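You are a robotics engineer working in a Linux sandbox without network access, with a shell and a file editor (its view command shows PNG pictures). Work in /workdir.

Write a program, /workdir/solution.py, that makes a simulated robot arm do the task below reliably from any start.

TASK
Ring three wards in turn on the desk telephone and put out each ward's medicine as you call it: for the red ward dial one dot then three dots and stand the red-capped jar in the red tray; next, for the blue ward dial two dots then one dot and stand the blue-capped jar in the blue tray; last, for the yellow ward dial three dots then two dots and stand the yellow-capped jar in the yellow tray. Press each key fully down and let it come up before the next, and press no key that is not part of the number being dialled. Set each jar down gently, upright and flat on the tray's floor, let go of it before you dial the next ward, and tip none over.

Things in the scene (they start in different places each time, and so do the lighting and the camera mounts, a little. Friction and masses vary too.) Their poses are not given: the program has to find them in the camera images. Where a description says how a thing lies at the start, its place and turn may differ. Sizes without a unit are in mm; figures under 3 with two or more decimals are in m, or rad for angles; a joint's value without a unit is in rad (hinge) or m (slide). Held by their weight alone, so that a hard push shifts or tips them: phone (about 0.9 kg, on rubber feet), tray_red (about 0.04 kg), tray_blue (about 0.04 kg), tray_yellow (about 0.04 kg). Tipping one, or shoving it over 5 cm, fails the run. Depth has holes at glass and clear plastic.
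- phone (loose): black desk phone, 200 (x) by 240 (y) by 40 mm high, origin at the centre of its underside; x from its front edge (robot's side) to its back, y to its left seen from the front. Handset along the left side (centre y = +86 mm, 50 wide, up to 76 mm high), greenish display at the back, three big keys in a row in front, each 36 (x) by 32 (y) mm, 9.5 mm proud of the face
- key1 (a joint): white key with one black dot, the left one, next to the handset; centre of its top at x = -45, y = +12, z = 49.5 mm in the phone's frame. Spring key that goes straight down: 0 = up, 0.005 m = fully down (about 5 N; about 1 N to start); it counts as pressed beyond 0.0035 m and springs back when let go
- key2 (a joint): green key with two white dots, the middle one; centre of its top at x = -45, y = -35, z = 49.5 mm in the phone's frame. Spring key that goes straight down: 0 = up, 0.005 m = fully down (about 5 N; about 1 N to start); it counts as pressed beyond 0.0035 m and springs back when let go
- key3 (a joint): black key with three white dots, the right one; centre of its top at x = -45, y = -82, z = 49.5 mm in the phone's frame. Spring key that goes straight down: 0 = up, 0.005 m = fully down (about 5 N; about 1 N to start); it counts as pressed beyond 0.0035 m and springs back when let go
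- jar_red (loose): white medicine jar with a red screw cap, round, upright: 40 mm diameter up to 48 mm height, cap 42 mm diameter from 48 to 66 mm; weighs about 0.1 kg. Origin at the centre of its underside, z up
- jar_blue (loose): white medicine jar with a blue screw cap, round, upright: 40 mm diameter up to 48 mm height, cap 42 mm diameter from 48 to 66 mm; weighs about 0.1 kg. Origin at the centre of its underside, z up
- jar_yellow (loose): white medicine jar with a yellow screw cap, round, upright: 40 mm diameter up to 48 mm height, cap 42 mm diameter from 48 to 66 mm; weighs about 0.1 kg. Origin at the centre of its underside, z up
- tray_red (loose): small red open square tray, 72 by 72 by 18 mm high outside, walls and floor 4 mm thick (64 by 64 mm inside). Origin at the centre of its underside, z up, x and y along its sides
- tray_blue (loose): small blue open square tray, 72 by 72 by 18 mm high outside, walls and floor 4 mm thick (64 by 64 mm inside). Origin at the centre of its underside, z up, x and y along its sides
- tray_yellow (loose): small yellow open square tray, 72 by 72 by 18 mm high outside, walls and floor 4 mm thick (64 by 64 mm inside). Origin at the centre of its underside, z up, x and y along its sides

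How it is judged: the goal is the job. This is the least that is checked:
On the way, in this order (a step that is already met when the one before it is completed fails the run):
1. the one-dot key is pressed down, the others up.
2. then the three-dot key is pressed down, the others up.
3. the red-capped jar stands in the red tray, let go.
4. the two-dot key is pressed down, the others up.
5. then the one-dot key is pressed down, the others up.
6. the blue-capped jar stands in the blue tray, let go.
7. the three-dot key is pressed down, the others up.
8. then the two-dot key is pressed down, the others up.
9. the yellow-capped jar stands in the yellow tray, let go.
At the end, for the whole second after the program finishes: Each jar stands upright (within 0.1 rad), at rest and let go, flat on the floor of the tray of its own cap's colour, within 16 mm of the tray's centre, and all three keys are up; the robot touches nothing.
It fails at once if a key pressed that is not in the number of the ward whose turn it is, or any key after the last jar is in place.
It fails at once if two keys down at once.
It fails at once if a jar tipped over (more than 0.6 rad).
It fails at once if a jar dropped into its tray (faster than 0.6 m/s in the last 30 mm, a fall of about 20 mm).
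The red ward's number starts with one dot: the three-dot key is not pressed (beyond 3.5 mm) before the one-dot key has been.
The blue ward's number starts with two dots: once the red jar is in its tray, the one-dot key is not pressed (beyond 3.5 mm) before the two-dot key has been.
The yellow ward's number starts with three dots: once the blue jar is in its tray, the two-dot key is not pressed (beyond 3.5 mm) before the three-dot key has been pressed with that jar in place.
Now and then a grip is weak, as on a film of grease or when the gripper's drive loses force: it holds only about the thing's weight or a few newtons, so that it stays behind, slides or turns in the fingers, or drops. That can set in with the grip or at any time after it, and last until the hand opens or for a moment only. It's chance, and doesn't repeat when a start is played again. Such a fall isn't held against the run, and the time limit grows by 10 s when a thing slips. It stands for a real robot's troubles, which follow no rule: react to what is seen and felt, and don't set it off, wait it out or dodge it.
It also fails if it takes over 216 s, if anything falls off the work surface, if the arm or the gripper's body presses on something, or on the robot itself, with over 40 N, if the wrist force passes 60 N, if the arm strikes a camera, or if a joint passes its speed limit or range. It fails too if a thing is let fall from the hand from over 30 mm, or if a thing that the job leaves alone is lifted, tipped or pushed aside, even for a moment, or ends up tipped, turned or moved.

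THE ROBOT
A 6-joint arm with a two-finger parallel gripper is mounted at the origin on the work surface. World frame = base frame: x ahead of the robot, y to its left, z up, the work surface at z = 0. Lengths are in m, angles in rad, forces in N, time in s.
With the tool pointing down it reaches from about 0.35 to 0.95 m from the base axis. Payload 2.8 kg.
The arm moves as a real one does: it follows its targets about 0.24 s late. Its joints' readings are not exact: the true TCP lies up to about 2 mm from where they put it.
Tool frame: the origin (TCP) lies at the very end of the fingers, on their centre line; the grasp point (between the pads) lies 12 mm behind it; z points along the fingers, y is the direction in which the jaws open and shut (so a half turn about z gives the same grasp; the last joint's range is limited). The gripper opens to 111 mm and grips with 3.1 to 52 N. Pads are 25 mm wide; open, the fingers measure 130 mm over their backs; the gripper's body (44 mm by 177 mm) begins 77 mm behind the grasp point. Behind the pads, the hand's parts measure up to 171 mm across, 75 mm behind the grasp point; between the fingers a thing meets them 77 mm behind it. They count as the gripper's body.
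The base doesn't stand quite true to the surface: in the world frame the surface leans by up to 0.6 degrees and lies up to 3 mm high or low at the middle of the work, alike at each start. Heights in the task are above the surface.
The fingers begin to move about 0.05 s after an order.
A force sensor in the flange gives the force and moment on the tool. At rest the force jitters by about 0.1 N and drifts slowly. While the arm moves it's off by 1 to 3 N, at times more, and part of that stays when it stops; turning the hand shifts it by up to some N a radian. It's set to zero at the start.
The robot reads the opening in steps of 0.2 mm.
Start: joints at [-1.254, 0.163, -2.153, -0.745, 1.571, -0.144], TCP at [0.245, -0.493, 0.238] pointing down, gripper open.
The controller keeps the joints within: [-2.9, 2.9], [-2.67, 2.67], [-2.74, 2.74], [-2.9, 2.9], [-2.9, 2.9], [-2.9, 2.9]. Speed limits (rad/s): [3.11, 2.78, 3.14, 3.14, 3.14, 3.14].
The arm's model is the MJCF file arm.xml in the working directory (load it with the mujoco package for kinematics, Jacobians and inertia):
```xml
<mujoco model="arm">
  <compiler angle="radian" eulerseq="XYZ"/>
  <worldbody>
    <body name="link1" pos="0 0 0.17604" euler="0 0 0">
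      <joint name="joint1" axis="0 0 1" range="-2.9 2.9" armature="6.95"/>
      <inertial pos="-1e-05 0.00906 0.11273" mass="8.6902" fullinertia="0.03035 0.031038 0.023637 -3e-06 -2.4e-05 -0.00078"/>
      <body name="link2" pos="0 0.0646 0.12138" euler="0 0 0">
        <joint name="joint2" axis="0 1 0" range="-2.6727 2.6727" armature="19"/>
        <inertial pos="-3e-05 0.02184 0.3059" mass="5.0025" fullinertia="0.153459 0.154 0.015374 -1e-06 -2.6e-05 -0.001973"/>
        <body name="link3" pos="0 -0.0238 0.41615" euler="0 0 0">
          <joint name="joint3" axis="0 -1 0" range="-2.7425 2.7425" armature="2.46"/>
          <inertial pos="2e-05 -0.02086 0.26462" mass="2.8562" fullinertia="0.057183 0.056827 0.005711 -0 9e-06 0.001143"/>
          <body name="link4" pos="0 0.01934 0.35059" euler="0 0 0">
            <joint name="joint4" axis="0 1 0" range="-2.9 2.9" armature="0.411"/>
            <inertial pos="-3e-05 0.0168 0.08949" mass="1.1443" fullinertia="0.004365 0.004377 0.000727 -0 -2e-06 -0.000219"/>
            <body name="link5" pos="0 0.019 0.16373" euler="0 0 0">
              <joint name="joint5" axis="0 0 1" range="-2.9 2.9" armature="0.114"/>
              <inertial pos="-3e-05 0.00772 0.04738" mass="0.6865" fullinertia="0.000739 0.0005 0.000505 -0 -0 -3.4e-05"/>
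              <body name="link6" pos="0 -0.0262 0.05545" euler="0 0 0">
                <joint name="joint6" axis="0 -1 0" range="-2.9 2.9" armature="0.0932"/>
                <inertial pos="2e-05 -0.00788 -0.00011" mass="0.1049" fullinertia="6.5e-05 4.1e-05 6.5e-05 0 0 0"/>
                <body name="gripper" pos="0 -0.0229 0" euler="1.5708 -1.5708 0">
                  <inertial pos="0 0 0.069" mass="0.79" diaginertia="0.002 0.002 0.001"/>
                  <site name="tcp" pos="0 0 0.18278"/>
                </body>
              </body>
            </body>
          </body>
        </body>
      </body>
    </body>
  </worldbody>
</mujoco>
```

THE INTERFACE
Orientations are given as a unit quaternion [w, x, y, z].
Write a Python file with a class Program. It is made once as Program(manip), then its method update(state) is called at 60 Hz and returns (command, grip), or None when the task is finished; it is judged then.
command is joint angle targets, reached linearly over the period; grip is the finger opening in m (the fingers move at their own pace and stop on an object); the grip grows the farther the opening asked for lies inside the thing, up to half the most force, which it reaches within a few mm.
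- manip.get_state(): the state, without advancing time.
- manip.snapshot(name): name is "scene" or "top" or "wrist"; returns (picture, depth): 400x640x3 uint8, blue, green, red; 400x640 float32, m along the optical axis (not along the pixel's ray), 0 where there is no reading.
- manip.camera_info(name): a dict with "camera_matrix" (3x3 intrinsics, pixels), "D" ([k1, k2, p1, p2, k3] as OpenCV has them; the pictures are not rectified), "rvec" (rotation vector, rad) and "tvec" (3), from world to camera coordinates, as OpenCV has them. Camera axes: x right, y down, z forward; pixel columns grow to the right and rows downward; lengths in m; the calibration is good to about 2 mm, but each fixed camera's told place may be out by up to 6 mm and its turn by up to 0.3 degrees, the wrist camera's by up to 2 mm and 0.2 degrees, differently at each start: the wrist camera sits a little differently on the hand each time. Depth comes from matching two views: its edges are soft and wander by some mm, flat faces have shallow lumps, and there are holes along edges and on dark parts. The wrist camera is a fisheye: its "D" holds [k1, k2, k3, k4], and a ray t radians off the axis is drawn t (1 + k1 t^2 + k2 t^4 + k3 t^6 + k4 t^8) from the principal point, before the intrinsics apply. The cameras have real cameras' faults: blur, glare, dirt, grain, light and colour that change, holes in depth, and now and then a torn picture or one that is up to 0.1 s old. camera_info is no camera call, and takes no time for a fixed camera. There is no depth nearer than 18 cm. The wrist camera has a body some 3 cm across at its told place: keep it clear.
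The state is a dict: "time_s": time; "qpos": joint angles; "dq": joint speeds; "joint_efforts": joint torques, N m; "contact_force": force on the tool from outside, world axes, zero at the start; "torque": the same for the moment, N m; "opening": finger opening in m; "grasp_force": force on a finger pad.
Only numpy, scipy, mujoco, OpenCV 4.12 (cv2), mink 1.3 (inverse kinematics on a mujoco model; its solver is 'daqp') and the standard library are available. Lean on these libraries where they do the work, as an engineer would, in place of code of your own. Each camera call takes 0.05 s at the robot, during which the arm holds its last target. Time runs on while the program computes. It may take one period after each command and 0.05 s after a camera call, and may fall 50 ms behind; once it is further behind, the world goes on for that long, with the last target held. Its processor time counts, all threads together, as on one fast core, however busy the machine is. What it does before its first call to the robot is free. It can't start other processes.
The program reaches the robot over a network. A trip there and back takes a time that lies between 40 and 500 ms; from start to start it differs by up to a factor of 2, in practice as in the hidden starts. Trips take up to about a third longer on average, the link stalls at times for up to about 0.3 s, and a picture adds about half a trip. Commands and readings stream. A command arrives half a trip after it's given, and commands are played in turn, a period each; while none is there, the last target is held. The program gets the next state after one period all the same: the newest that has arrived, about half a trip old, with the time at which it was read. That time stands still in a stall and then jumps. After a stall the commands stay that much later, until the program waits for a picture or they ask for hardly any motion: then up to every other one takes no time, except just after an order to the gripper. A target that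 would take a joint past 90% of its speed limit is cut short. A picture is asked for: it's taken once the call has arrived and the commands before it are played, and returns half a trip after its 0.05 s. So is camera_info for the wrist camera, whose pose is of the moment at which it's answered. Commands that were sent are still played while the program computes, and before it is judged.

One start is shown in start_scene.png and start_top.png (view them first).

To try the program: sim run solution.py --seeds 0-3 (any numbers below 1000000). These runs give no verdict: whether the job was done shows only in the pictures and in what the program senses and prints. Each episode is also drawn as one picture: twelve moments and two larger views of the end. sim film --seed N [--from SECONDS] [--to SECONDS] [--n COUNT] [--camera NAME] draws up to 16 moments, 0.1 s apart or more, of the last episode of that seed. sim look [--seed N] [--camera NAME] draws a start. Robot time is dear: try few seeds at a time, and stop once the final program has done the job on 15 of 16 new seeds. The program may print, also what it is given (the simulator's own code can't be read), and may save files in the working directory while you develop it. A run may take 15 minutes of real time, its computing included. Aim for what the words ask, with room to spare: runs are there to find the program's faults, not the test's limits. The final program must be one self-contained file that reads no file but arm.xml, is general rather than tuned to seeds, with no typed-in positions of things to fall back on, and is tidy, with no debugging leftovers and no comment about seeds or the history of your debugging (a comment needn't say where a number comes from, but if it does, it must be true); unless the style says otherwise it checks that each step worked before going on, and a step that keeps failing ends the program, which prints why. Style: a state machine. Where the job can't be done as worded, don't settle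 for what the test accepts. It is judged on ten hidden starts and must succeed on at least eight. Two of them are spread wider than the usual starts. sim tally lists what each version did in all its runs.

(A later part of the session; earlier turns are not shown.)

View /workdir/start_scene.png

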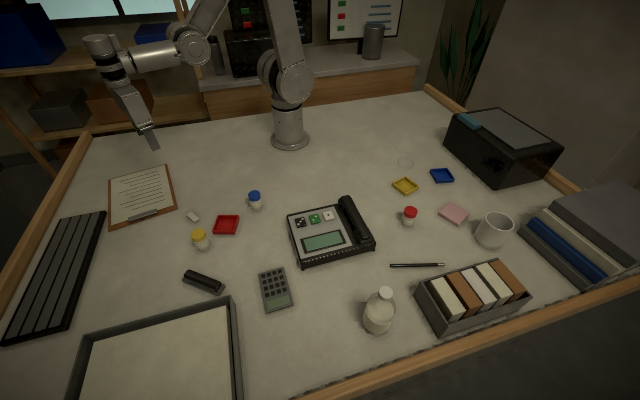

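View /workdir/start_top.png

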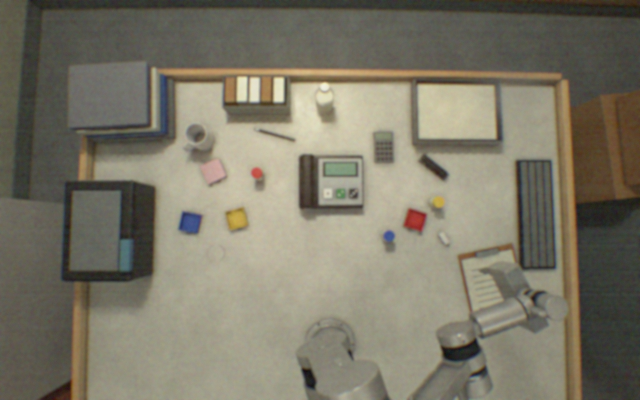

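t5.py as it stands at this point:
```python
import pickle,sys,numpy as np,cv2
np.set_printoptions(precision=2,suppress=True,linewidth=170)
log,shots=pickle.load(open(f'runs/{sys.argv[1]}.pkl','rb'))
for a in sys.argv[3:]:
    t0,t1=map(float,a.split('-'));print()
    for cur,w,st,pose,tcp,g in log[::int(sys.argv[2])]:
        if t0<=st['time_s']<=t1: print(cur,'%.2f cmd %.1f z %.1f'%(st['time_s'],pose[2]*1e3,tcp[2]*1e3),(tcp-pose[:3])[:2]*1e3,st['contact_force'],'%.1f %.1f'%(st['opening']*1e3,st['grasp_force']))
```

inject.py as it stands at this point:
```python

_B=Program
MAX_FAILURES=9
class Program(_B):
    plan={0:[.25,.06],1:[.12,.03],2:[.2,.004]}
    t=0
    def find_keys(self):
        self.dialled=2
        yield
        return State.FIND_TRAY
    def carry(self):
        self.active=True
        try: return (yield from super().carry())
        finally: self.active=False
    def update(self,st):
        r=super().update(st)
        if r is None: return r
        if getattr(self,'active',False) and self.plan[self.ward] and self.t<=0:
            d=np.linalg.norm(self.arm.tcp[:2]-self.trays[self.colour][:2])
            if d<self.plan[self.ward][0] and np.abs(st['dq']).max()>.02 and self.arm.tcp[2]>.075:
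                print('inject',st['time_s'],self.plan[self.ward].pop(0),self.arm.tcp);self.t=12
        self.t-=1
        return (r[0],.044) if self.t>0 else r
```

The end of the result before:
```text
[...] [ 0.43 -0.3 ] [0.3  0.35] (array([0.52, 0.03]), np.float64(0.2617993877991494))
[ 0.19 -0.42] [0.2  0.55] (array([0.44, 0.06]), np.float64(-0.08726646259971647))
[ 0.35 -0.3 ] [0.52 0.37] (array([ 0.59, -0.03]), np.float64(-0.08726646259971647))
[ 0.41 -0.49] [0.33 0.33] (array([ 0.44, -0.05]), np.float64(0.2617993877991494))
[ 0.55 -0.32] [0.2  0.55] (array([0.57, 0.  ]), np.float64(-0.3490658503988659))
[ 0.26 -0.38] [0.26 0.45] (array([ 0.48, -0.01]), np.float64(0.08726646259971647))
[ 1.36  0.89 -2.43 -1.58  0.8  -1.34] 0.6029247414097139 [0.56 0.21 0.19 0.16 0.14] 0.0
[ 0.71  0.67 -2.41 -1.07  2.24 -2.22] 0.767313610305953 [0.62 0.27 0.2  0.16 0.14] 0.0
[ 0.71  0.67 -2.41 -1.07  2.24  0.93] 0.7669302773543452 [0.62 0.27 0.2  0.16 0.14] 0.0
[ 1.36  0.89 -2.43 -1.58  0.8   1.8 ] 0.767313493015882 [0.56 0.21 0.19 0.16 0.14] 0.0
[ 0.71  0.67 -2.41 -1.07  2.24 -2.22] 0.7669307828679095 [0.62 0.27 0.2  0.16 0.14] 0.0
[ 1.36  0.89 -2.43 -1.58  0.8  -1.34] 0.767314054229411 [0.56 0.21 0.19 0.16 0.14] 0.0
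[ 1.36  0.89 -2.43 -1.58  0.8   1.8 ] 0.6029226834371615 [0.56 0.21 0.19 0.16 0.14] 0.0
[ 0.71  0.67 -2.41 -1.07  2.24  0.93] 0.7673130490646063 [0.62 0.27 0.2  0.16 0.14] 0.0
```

```bash
cd /workdir; sed -i 's/MAX_FAILURES=9/MAX_FAILURES=3/; s/plan=.*/plan={0:[.25],1:[.1],2:[.03]}/' inject.py; cat solution.py inject.py tail.py > probe4.py; sim run probe4.py --seeds 1 & sim run probe4.py --seeds 13; wait
```

```text
seed 13: ran (187.72 s, 0.96 s of it while the program computed)
  peaks (forces smoothed over 0.04 s; joint_speed as a share of its limit): {'wrist_N': 23.76, 'joint_speed': 0.49}
  printed:
    inject 17.9167 0.25 [ 0.4365 -0.1458  0.0824]
    18.6 s: CARRY failed: the red jar slipped from the fingers
    Cap(top=array([ 0.6029, -0.2021,  0.0446]), height=np.float64(0.04132607901264129), lean=array([ 0.9832, -0.1826]), lying=True)
    red offset [ 0.9088 -3.2776  0.0149] lean [0.0041 0.0109]
    inject 102.8083 0.1 [ 0.4469 -0.333   0.098 ]
    103.8 s: CARRY failed: the blue jar slipped from the fingers
    Cap(top=array([ 0.5524, -0.4177,  0.059 ]), height=np.float64(0.05639638078919662), lean=array([ 0.9608, -0.2773]), lying=True)
    140.8 s: STAND_UP failed: the blue jar was not felt to touch down
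    blue offset [ 1.3295 -2.1905 -0.2972] lean [0.0122 0.0214]
    inject 180.925 0.03 [ 0.4786 -0.2458  0.1003]
    181.6 s: SET_DOWN failed: the yellow jar slipped from the fingers
    yellow offset [-6.8911  0.9156 -0.0607] lean [-0.0156  0.0144]
    All three wards are rung and their jars stand in their trays.
    SURVEY@0 FIND_KEYS@0 FIND_TRAY@1 FIND_JAR@4 GRASP@7 CARRY@13 FIND_JAR@19 GRASP_LYI@24 LAY_OUT@32 STAND_UP@43 FIND_JAR@58 GRASP@61 CARRY@67 SET_DOWN@73 CHECK_JAR@79 FIND_KEYS@83 FIND_TRAY@84 FIND_JAR@86 GRASP@91 CARRY@96 FIND_JAR@104 GRASP_LYI@109 LAY_OUT@119 STAND_UP@126 FIND_JAR@141 GRASP@145 CARRY@151 SET_DOWN@153 CHECK_JAR@160 FIND_KEYS@163 FIND_TRAY@165 FIND_JAR@166 GRASP@170 CARRY@176 SET_DOWN@181 CHECK_JAR@182 PARK@185 
    saved 220706_773
seed 13 drawn, picture: /workdir/pics/film_49_13.png
1 run
seed 1: stopped at 216.01 s: out of time (216.01 s, 0.86 s of it while the program computed)
  peaks (forces smoothed over 0.04 s; joint_speed as a share of its limit): {'wrist_N': 20.21, 'joint_speed': 0.48}
  printed:
    inject 19.3917 0.25 [0.4581 0.2353 0.0932]
    20.0 s: CARRY failed: the red jar slipped from the fingers
    Cap(top=array([0.579 , 0.3058, 0.0475]), height=np.float64(0.041255912646365), lean=array([0.9807, 0.1956]), lying=True)
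    red offset [-0.1326  0.748  -0.2302] lean [-0.0235 -0.0018]
    inject 98.15 0.1 [ 0.4217 -0.219   0.0939]
    99.0 s: CARRY failed: the blue jar slipped from the fingers
    Cap(top=array([ 0.4055, -0.3602,  0.0624]), height=np.float64(0.05809289356048829), lean=array([ 0.0719, -0.9974]), lying=True)
    133.4 s: STAND_UP failed: the blue jar was not felt to touch down
    blue offset [-3.227  -1.8853 -0.407 ] lean [-0.0082  0.0219]
    167.3 s: GRASP failed: the grip on the yellow jar is weak
    inject 179.6583 0.03 [0.505  0.1652 0.1028]
    180.2 s: SET_DOWN failed: the yellow jar slipped from the fingers
    183.1 s: CHECK_JAR failed: the yellow jar does not stand in the middle of its tray
    Cap(top=array([0.501 , 0.1818, 0.0648]), height=np.float64(0.059281123538997234), lean=array([-0.998 ,  0.0626]), lying=True)
    214.6 s: STAND_UP failed: the yellow jar was not felt to touch down
seed 1 drawn, picture: /workdir/pics/film_50_1.png
1 run
```

```bash
cd /workdir; python3 t5.py 220706_773 14 109-141 | cut -c1-110; sim film --seed 13 --from 113 --to 143 --n 16 --camera wrist; sim film --seed 13 --from 38 --to 60 --n 16 --camera scene
```

```text

FIND_JAR 109.10 cmd 171.4 z 171.0 [-2.12  0.63] [-0.31 -1.71 -0.11] 69.9 0.0
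GRASP_LYING 112.60 cmd 171.1 z 171.4 [0.26 0.02] [ 0.8  -1.24  0.15] 69.9 0.0
GRASP_LYING 112.83 cmd 158.4 z 171.4 [ 8.77 -2.57] [ 0.61 -1.29  0.03] 67.3 0.0
GRASP_LYING 113.07 cmd 129.5 z 171.4 [24.86 -7.47] [ 0.66 -1.17 -0.17] 58.1 0.0
GRASP_LYING 113.30 cmd 95.7 z 164.4 [25.67 -5.94] [ 0.72 -2.96  0.43] 58.0 0.0
GRASP_LYING 113.53 cmd 68.7 z 142.3 [15.33  0.27] [ 0.99 -1.76  0.5 ] 58.0 0.0
GRASP_LYING 113.78 cmd 65.0 z 109.3 [7.76 2.28] [ 1.03 -2.64  1.31] 58.0 0.0
GRASP_LYING 113.99 cmd 65.0 z 80.9 [5.17 2.83] [ 2.12 -2.52  0.69] 58.0 0.0
GRASP_LYING 114.23 cmd 65.0 z 67.8 [1.27 0.82] [ 1.56 -1.91  0.29] 58.0 0.0
GRASP_LYING 114.46 cmd 65.0 z 66.6 [ 0.61 -0.17] [ 1.86 -2.16 -0.19] 58.0 0.0
GRASP_LYING 114.71 cmd 65.0 z 65.4 [ 0.19 -0.01] [ 1.81 -1.48 -0.08] 58.0 0.0
GRASP_LYING 114.92 cmd 65.0 z 65.1 [0.11 0.03] [ 1.99 -1.96 -0.01] 58.0 0.0
GRASP_LYING 115.14 cmd 64.3 z 65.1 [0.08 0.05] [ 1.78 -1.92  0.01] 58.0 0.0
GRASP_LYING 115.40 cmd 60.8 z 65.0 [0.08 0.06] [ 2.   -1.95 -0.05] 58.0 0.0
GRASP_LYING 115.64 cmd 57.3 z 64.4 [ 0.14 -0.  ] [ 1.58 -2.17  0.12] 58.0 0.0
GRASP_LYING 115.83 cmd 53.8 z 61.9 [0.04 0.1 ] [ 1.61 -2.   -0.03] 58.0 0.0
GRASP_LYING 116.09 cmd 50.3 z 58.1 [-0.02  0.17] [ 1.23 -2.57  0.58] 58.0 0.0
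GRASP_LYING 116.34 cmd 46.8 z 54.3 [-0.12  0.25] [ 1.37 -2.17  0.87] 58.0 0.0
GRASP_LYING 116.54 cmd 43.3 z 51.2 [-0.21  0.36] [ 1.1  -2.53  0.81] 58.0 0.0
GRASP_LYING 116.80 cmd 39.8 z 47.2 [-0.5  0.4] [ 1.54 -1.93  0.93] 58.0 0.0
GRASP_LYING 117.03 cmd 36.3 z 43.7 [-0.68  0.59] [ 1.45 -2.68  0.28] 58.0 0.0
GRASP_LYING 117.26 cmd 32.8 z 40.8 [-0.86  0.74] [ 1.19 -2.15  0.62] 58.0 0.0
GRASP_LYING 117.50 cmd 29.3 z 37.4 [-1.08  0.97] [ 0.85 -2.03  0.32] 58.0 0.0
GRASP_LYING 117.72 cmd 29.0 z 34.7 [-0.32  0.21] [ 1.08 -2.32  0.21] 58.0 0.0
GRASP_LYING 117.97 cmd 29.0 z 31.3 [-0.14  0.03] [ 0.96 -2.4   1.01] 58.0 0.0
GRASP_LYING 118.17 cmd 29.0 z 29.3 [-0.17  0.07] [ 1.07 -2.31  0.3 ] 58.0 0.0
GRASP_LYING 118.43 cmd 29.0 z 29.2 [-0.01 -0.09] [ 1.09 -2.63  0.5 ] 58.0 0.0
GRASP_LYING 118.63 cmd 29.0 z 29.1 [-0.04 -0.08] [ 0.87 -2.59  0.45] 49.5 0.0
GRASP_LYING 118.91 cmd 29.0 z 29.1 [-0.05 -0.06] [ 0.68 -2.41  1.13] 39.4 26.0
LAY_OUT 119.14 cmd 29.9 z 29.1 [-0.05 -0.06] [ 0.77 -2.18  1.03] 39.4 26.0
LAY_OUT 119.36 cmd 40.7 z 29.1 [-0.05 -0.07] [ 0.65 -2.39  0.96] 39.4 26.0
LAY_OUT 119.60 cmd 56.7 z 29.1 [-0.03 -0.06] [ 0.55 -2.14  0.93] 39.4 26.0
LAY_OUT 119.83 cmd 64.4 z 32.4 [-0.21  0.11] [ 0.88 -2.31 -1.95] 39.4 26.0
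LAY_OUT 120.07 cmd 64.6 z 52.7 [ 1.8  -1.89] [ 1.45 -2.77 -0.78] 39.4 26.0
LAY_OUT 120.29 cmd 64.6 z 63.1 [6.49 6.41] [ 1.84 -1.88 -2.08] 39.4 26.0
LAY_OUT 120.53 cmd 64.6 z 63.9 [27.83 35.06] [ 1.54 -2.66 -1.62] 39.4 26.0
LAY_OUT 120.75 cmd 63.9 z 63.6 [51.93 57.74] [ 2.2  -0.63 -2.07] 39.4 26.0
LAY_OUT 120.99 cmd 53.3 z 63.3 [65.53 56.11] [ 0.6  -2.3  -0.96] 39.4 26.0
LAY_OUT 121.22 cmd 46.4 z 63.3 [64.07 30.21] [ 3.14 -2.84 -2.06] 39.4 26.0
LAY_OUT 121.47 cmd 46.4 z 60.9 [36.8   6.59] [ 3.12 -3.18 -0.76] 39.4 26.0
LAY_OUT 121.70 cmd 46.4 z 52.2 [11.03 -0.04] [ 4.16 -2.43 -2.19] 39.4 26.0
LAY_OUT 121.93 cmd 46.4 z 49.7 [ 1.78 -0.43] [ 3.92 -3.94 -1.34] 39.4 26.0
LAY_OUT 122.13 cmd 46.4 z 48.4 [ 0.78 -0.32] [ 3.94 -3.15 -0.86] 39.4 26.0
LAY_OUT 122.40 cmd 43.6 z 46.4 [0.15 0.18] [ 3.87 -3.45 -0.61] 39.4 26.0
LAY_OUT 122.62 cmd 32.3 z 46.5 [0.12 0.07] [ 4.31 -3.3  -0.74] 39.4 26.0
LAY_OUT 122.86 cmd 28.4 z 44.0 [ 0.14 -0.  ] [ 3.5  -3.2  -0.41] 39.4 26.0
LAY_OUT 123.08 cmd 28.4 z 34.1 [-0.65  1.17] [ 3.57 -4.17 -1.05] 39.4 26.0
LAY_OUT 123.29 cmd 28.4 z 28.1 [-1.16  1.95] [ 4.52 -3.55 -1.29] 39.4 26.0
LAY_OUT 123.55 cmd 28.4 z 27.7 [-0.94  1.62] [ 4.11 -3.3  -1.2 ] 39.4 26.0
LAY_OUT 123.78 cmd 28.4 z 28.2 [-0.19  0.43] [ 3.89 -3.38 -1.26] 39.4 26.0
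LAY_OUT 124.02 cmd 28.4 z 28.2 [-0.05  0.22] [ 3.46 -2.98 -1.43] 39.4 26.0
LAY_OUT 124.26 cmd 28.4 z 28.5 [ 0.13 -0.03] [ 3.26 -3.41 -1.26] 39.4 26.0
LAY_OUT 124.47 cmd 27.6 z 28.5 [ 0.13 -0.03] [ 3.36 -3.33 -1.08] 39.4 26.0
LAY_OUT 124.71 cmd 26.5 z 28.5 [ 0.13 -0.04] [ 3.25 -3.26 -1.06] 39.4 26.0
LAY_OUT 124.97 cmd 25.3 z 27.5 [-0.03  0.21] [ 3.61 -3.59 -1.28] 39.4 26.0
LAY_OUT 125.17 cmd 24.1 z 26.9 [ 0.11 -0.33] [ 3.66 -3.55 -1.05] 39.4 26.0
LAY_OUT 125.42 cmd 23.0 z 25.9 [ 0.04 -0.22] [ 4.13 -3.8  -0.71] 39.4 26.0
LAY_OUT 125.64 cmd 21.9 z 24.9 [ 0.06 -0.2 ] [ 4.14 -2.1   2.34] 39.4 26.0
LAY_OUT 125.89 cmd 25.0 z 24.3 [ 0.36 -0.69] [ 3.49 -1.36  7.98] 39.4 26.0
LAY_OUT 126.12 cmd 25.2 z 24.0 [ 0.78 -1.32] [ 4.02 -0.48 11.87] 39.4 26.0
LAY_OUT 126.37 cmd 25.2 z 23.9 [ 0.7  -1.23] [ 3.72 -3.5  -0.54] 44.3 0.0
STAND_UP 126.60 cmd 25.2 z 23.0 [ 0.24 -0.47] [ 4.3  -3.67 -0.01] 57.8 0.0
STAND_UP 126.82 cmd 25.2 z 24.6 [ 1.03 -0.16] [ 4.39 -3.48  0.08] 58.0 0.0
STAND_UP 127.07 cmd 25.4 z 25.8 [2.14 0.33] [ 4.43 -3.33 -0.43] 58.0 0.0
STAND_UP 127.29 cmd 25.9 z 26.0 [-1.26 -0.94] [ 4.38 -4.2   0.25] 58.0 0.0
STAND_UP 127.53 cmd 26.6 z 28.1 [-1.22  0.7 ] [ 4.34 -3.    0.51] 58.0 0.0
STAND_UP 127.74 cmd 27.5 z 26.5 [-2.61  2.6 ] [ 5.01 -2.16  1.22] 58.0 0.0
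STAND_UP 128.01 cmd 28.4 z 29.6 [-1.66  0.24] [ 5.85 -2.22  0.85] 58.0 0.0
STAND_UP 128.18 cmd 28.7 z 30.2 [-2.4  -0.26] [ 5.97 -0.97 -0.44] 58.0 0.0
STAND_UP 128.46 cmd 28.7 z 31.0 [-3.36 -0.94] [ 6.39 -1.77 -0.52] 58.0 0.0
STAND_UP 128.71 cmd 28.7 z 31.0 [-2.16 -1.04] [ 7.49 -1.18  0.24] 58.0 0.0
STAND_UP 128.93 cmd 28.7 z 29.2 [-0.76 -0.26] [ 7.02 -1.18  0.71] 58.0 0.0
STAND_UP 129.16 cmd 28.7 z 28.9 [-0.18 -0.1 ] [ 7.03 -1.26  0.94] 58.0 0.0
STAND_UP 129.41 cmd 28.7 z 28.7 [-0.04 -0.01] [ 7.08 -1.28  0.77] 47.7 0.0
STAND_UP 129.59 cmd 28.7 z 28.8 [-0.01 -0.05] [ 6.77 -0.68  1.6 ] 38.5 26.0
STAND_UP 129.86 cmd 30.9 z 28.8 [-0.01 -0.05] [ 6.75 -0.83  1.75] 38.5 26.0
STAND_UP 130.08 cmd 46.2 z 28.8 [-0.02 -0.06] [ 7.12 -0.65  1.69] 38.5 26.0
STAND_UP 130.34 cmd 53.7 z 28.7 [-0.66  0.17] [ 8.3  -2.66  4.7 ] 38.5 26.0
STAND_UP 130.57 cmd 53.6 z 42.4 [ 1.19 -1.56] [ 7.39 -1.95 -1.36] 38.5 26.0
STAND_UP 130.80 cmd 53.0 z 53.1 [ 0.35 -1.5 ] [ 7.67 -0.94 -1.59] 38.5 26.0
STAND_UP 131.04 cmd 52.1 z 52.3 [-1.23 -0.62] [ 7.15 -1.41 -0.65] 38.5 26.0
STAND_UP 131.27 cmd 51.3 z 50.8 [0.42 2.47] [ 6.97 -1.88 -1.47] 38.5 26.0
STAND_UP 131.51 cmd 50.7 z 50.2 [-0.36  1.89] [ 6.62 -1.87 -1.88] 38.5 26.0
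STAND_UP 131.73 cmd 50.3 z 49.4 [-0.68  1.67] [ 5.26 -2.15 -0.65] 38.5 26.0
STAND_UP 131.93 cmd 50.2 z 48.8 [-0.91  1.49] [ 5.23 -1.91 -1.04] 38.5 26.0
STAND_UP 132.19 cmd 50.3 z 48.7 [-0.46  1.36] [ 4.64 -3.4  -1.63] 38.5 26.0
STAND_UP 132.43 cmd 50.6 z 50.6 [ 0.84 -0.3 ] [ 3.99 -2.83 -1.45] 38.5 26.0
STAND_UP 132.67 cmd 51.2 z 50.3 [0.7  0.21] [ 3.23 -3.94 -2.17] 38.5 26.0
STAND_UP 132.85 cmd 52.0 z 49.1 [-0.5   1.99] [ 3.54 -4.28 -1.92] 38.5 26.0
STAND_UP 133.13 cmd 53.0 z 48.5 [-1.1   4.78] [ 2.74 -4.64 -2.88] 38.5 26.0
STAND_UP 133.35 cmd 53.6 z 51.6 [-0.08  4.4 ] [ 1.89 -4.21 -2.81] 38.5 26.0
STAND_UP 133.61 cmd 53.7 z 55.8 [1.61 4.11] [ 2.13 -4.96 -3.92] 38.5 26.0
STAND_UP 133.82 cmd 50.3 z 56.2 [1.83 4.28] [ 2.22 -4.68 -5.07] 38.5 26.0
STAND_UP 134.07 cmd 43.8 z 54.4 [0.75 1.45] [ 1.46 -4.74 -3.56] 38.5 26.0
STAND_UP 134.29 cmd 43.7 z 50.7 [0.06 0.84] [ 1.69 -5.25 -3.73] 38.5 26.0
STAND_UP 134.51 cmd 43.7 z 44.2 [-0.58  1.76] [ 1.68 -4.85 -3.72] 38.5 26.0
STAND_UP 134.76 cmd 43.7 z 43.9 [-0.06  0.37] [ 1.48 -4.99 -4.1 ] 38.5 26.0
STAND_UP 134.99 cmd 43.7 z 43.8 [0.02 0.08] [ 1.42 -4.78 -3.87] 38.5 26.0
STAND_UP 135.23 cmd 43.7 z 43.7 [0.03 0.04] [ 1.57 -5.11 -4.11] 38.5 26.0
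STAND_UP 135.45 cmd 43.0 z 43.7 [0.04 0.02] [ 1.26 -4.86 -4.01] 38.5 26.0
STAND_UP 135.69 cmd 41.8 z 43.7 [ 0.04 -0.  ] [ 1.37 -5.07 -4.1 ] 38.5 26.0
STAND_UP 135.93 cmd 40.7 z 43.2 [0.04 0.02] [ 1.33 -5.02 -4.18] 38.5 26.0
STAND_UP 136.13 cmd 39.5 z 42.2 [-0.   0.1] [ 1.66 -5.32 -4.46] 38.5 26.0
STAND_UP 136.38 cmd 38.3 z 40.9 [-0.03  0.2 ] [ 1.5  -5.76 -3.83] 38.5 26.0
STAND_UP 136.62 cmd 37.2 z 40.1 [ 0.07 -0.09] [ 2.09 -5.93 -3.64] 38.5 26.0
STAND_UP 136.87 cmd 36.0 z 39.1 [ 0.15 -0.32] [ 1.71 -5.18 -3.19] 38.5 26.0
STAND_UP 137.08 cmd 34.8 z 37.9 [ 0.12 -0.22] [ 1.06 -5.57 -3.7 ] 38.5 26.0
STAND_UP 137.31 cmd 33.7 z 36.8 [ 0.08 -0.12] [ 1.62 -5.1  -3.28] 38.5 26.0
STAND_UP 137.57 cmd 32.5 z 35.4 [ 0.04 -0.01] [ 1.64 -5.34 -3.65] 38.5 26.0
STAND_UP 137.80 cmd 31.3 z 34.2 [0.   0.09] [ 2.14 -5.52 -3.17] 38.5 26.0
STAND_UP 138.03 cmd 30.2 z 32.9 [-0.04  0.22] [ 1.94 -5.68 -3.32] 38.5 26.0
STAND_UP 138.24 cmd 29.0 z 31.8 [-0.09  0.34] [ 2.1  -5.84 -3.52] 38.5 26.0
STAND_UP 138.50 cmd 27.8 z 30.9 [ 0.13 -0.29] [ 1.96 -5.25 -3.66] 38.5 26.0
STAND_UP 138.73 cmd 26.7 z 29.7 [ 0.09 -0.15] [ 2.22 -5.65 -3.86] 38.5 26.0
STAND_UP 138.92 cmd 25.5 z 28.7 [ 0.04 -0.03] [ 2.29 -5.08 -3.64] 38.5 26.0
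STAND_UP 139.21 cmd 24.3 z 27.1 [-0.01  0.15] [ 1.59 -5.68 -3.62] 38.5 26.0
STAND_UP 139.44 cmd 23.2 z 25.9 [-0.07  0.31] [ 1.93 -5.71 -3.68] 38.5 26.0
STAND_UP 139.67 cmd 22.0 z 25.1 [ 0.14 -0.3 ] [ 1.74 -4.97 -4.29] 38.5 26.0
STAND_UP 139.91 cmd 20.8 z 23.8 [ 0.09 -0.13] [ 1.91 -5.08 -4.08] 38.5 26.0
STAND_UP 140.10 cmd 19.7 z 22.7 [0.04 0.01] [ 1.58 -4.96 -4.37] 38.5 26.0
STAND_UP 140.37 cmd 19.7 z 21.3 [-0.03  0.21] [ 1.54 -5.38 -4.52] 38.5 26.0
STAND_UP 140.61 cmd 19.7 z 20.2 [0.03 0.02] [ 1.36 -5.52 -4.55] 38.5 26.0
FIND_JAR 140.81 cmd 19.7 z 20.0 [ 0.13 -0.26] [ 1.65 -6.08 -4.53] 38.5 26.0
picture: /workdir/pics/part_3_13.png
picture: /workdir/pics/part_4_13.png
```

View /workdir/pics/part_3_13.png

View /workdir/pics/part_4_13.png

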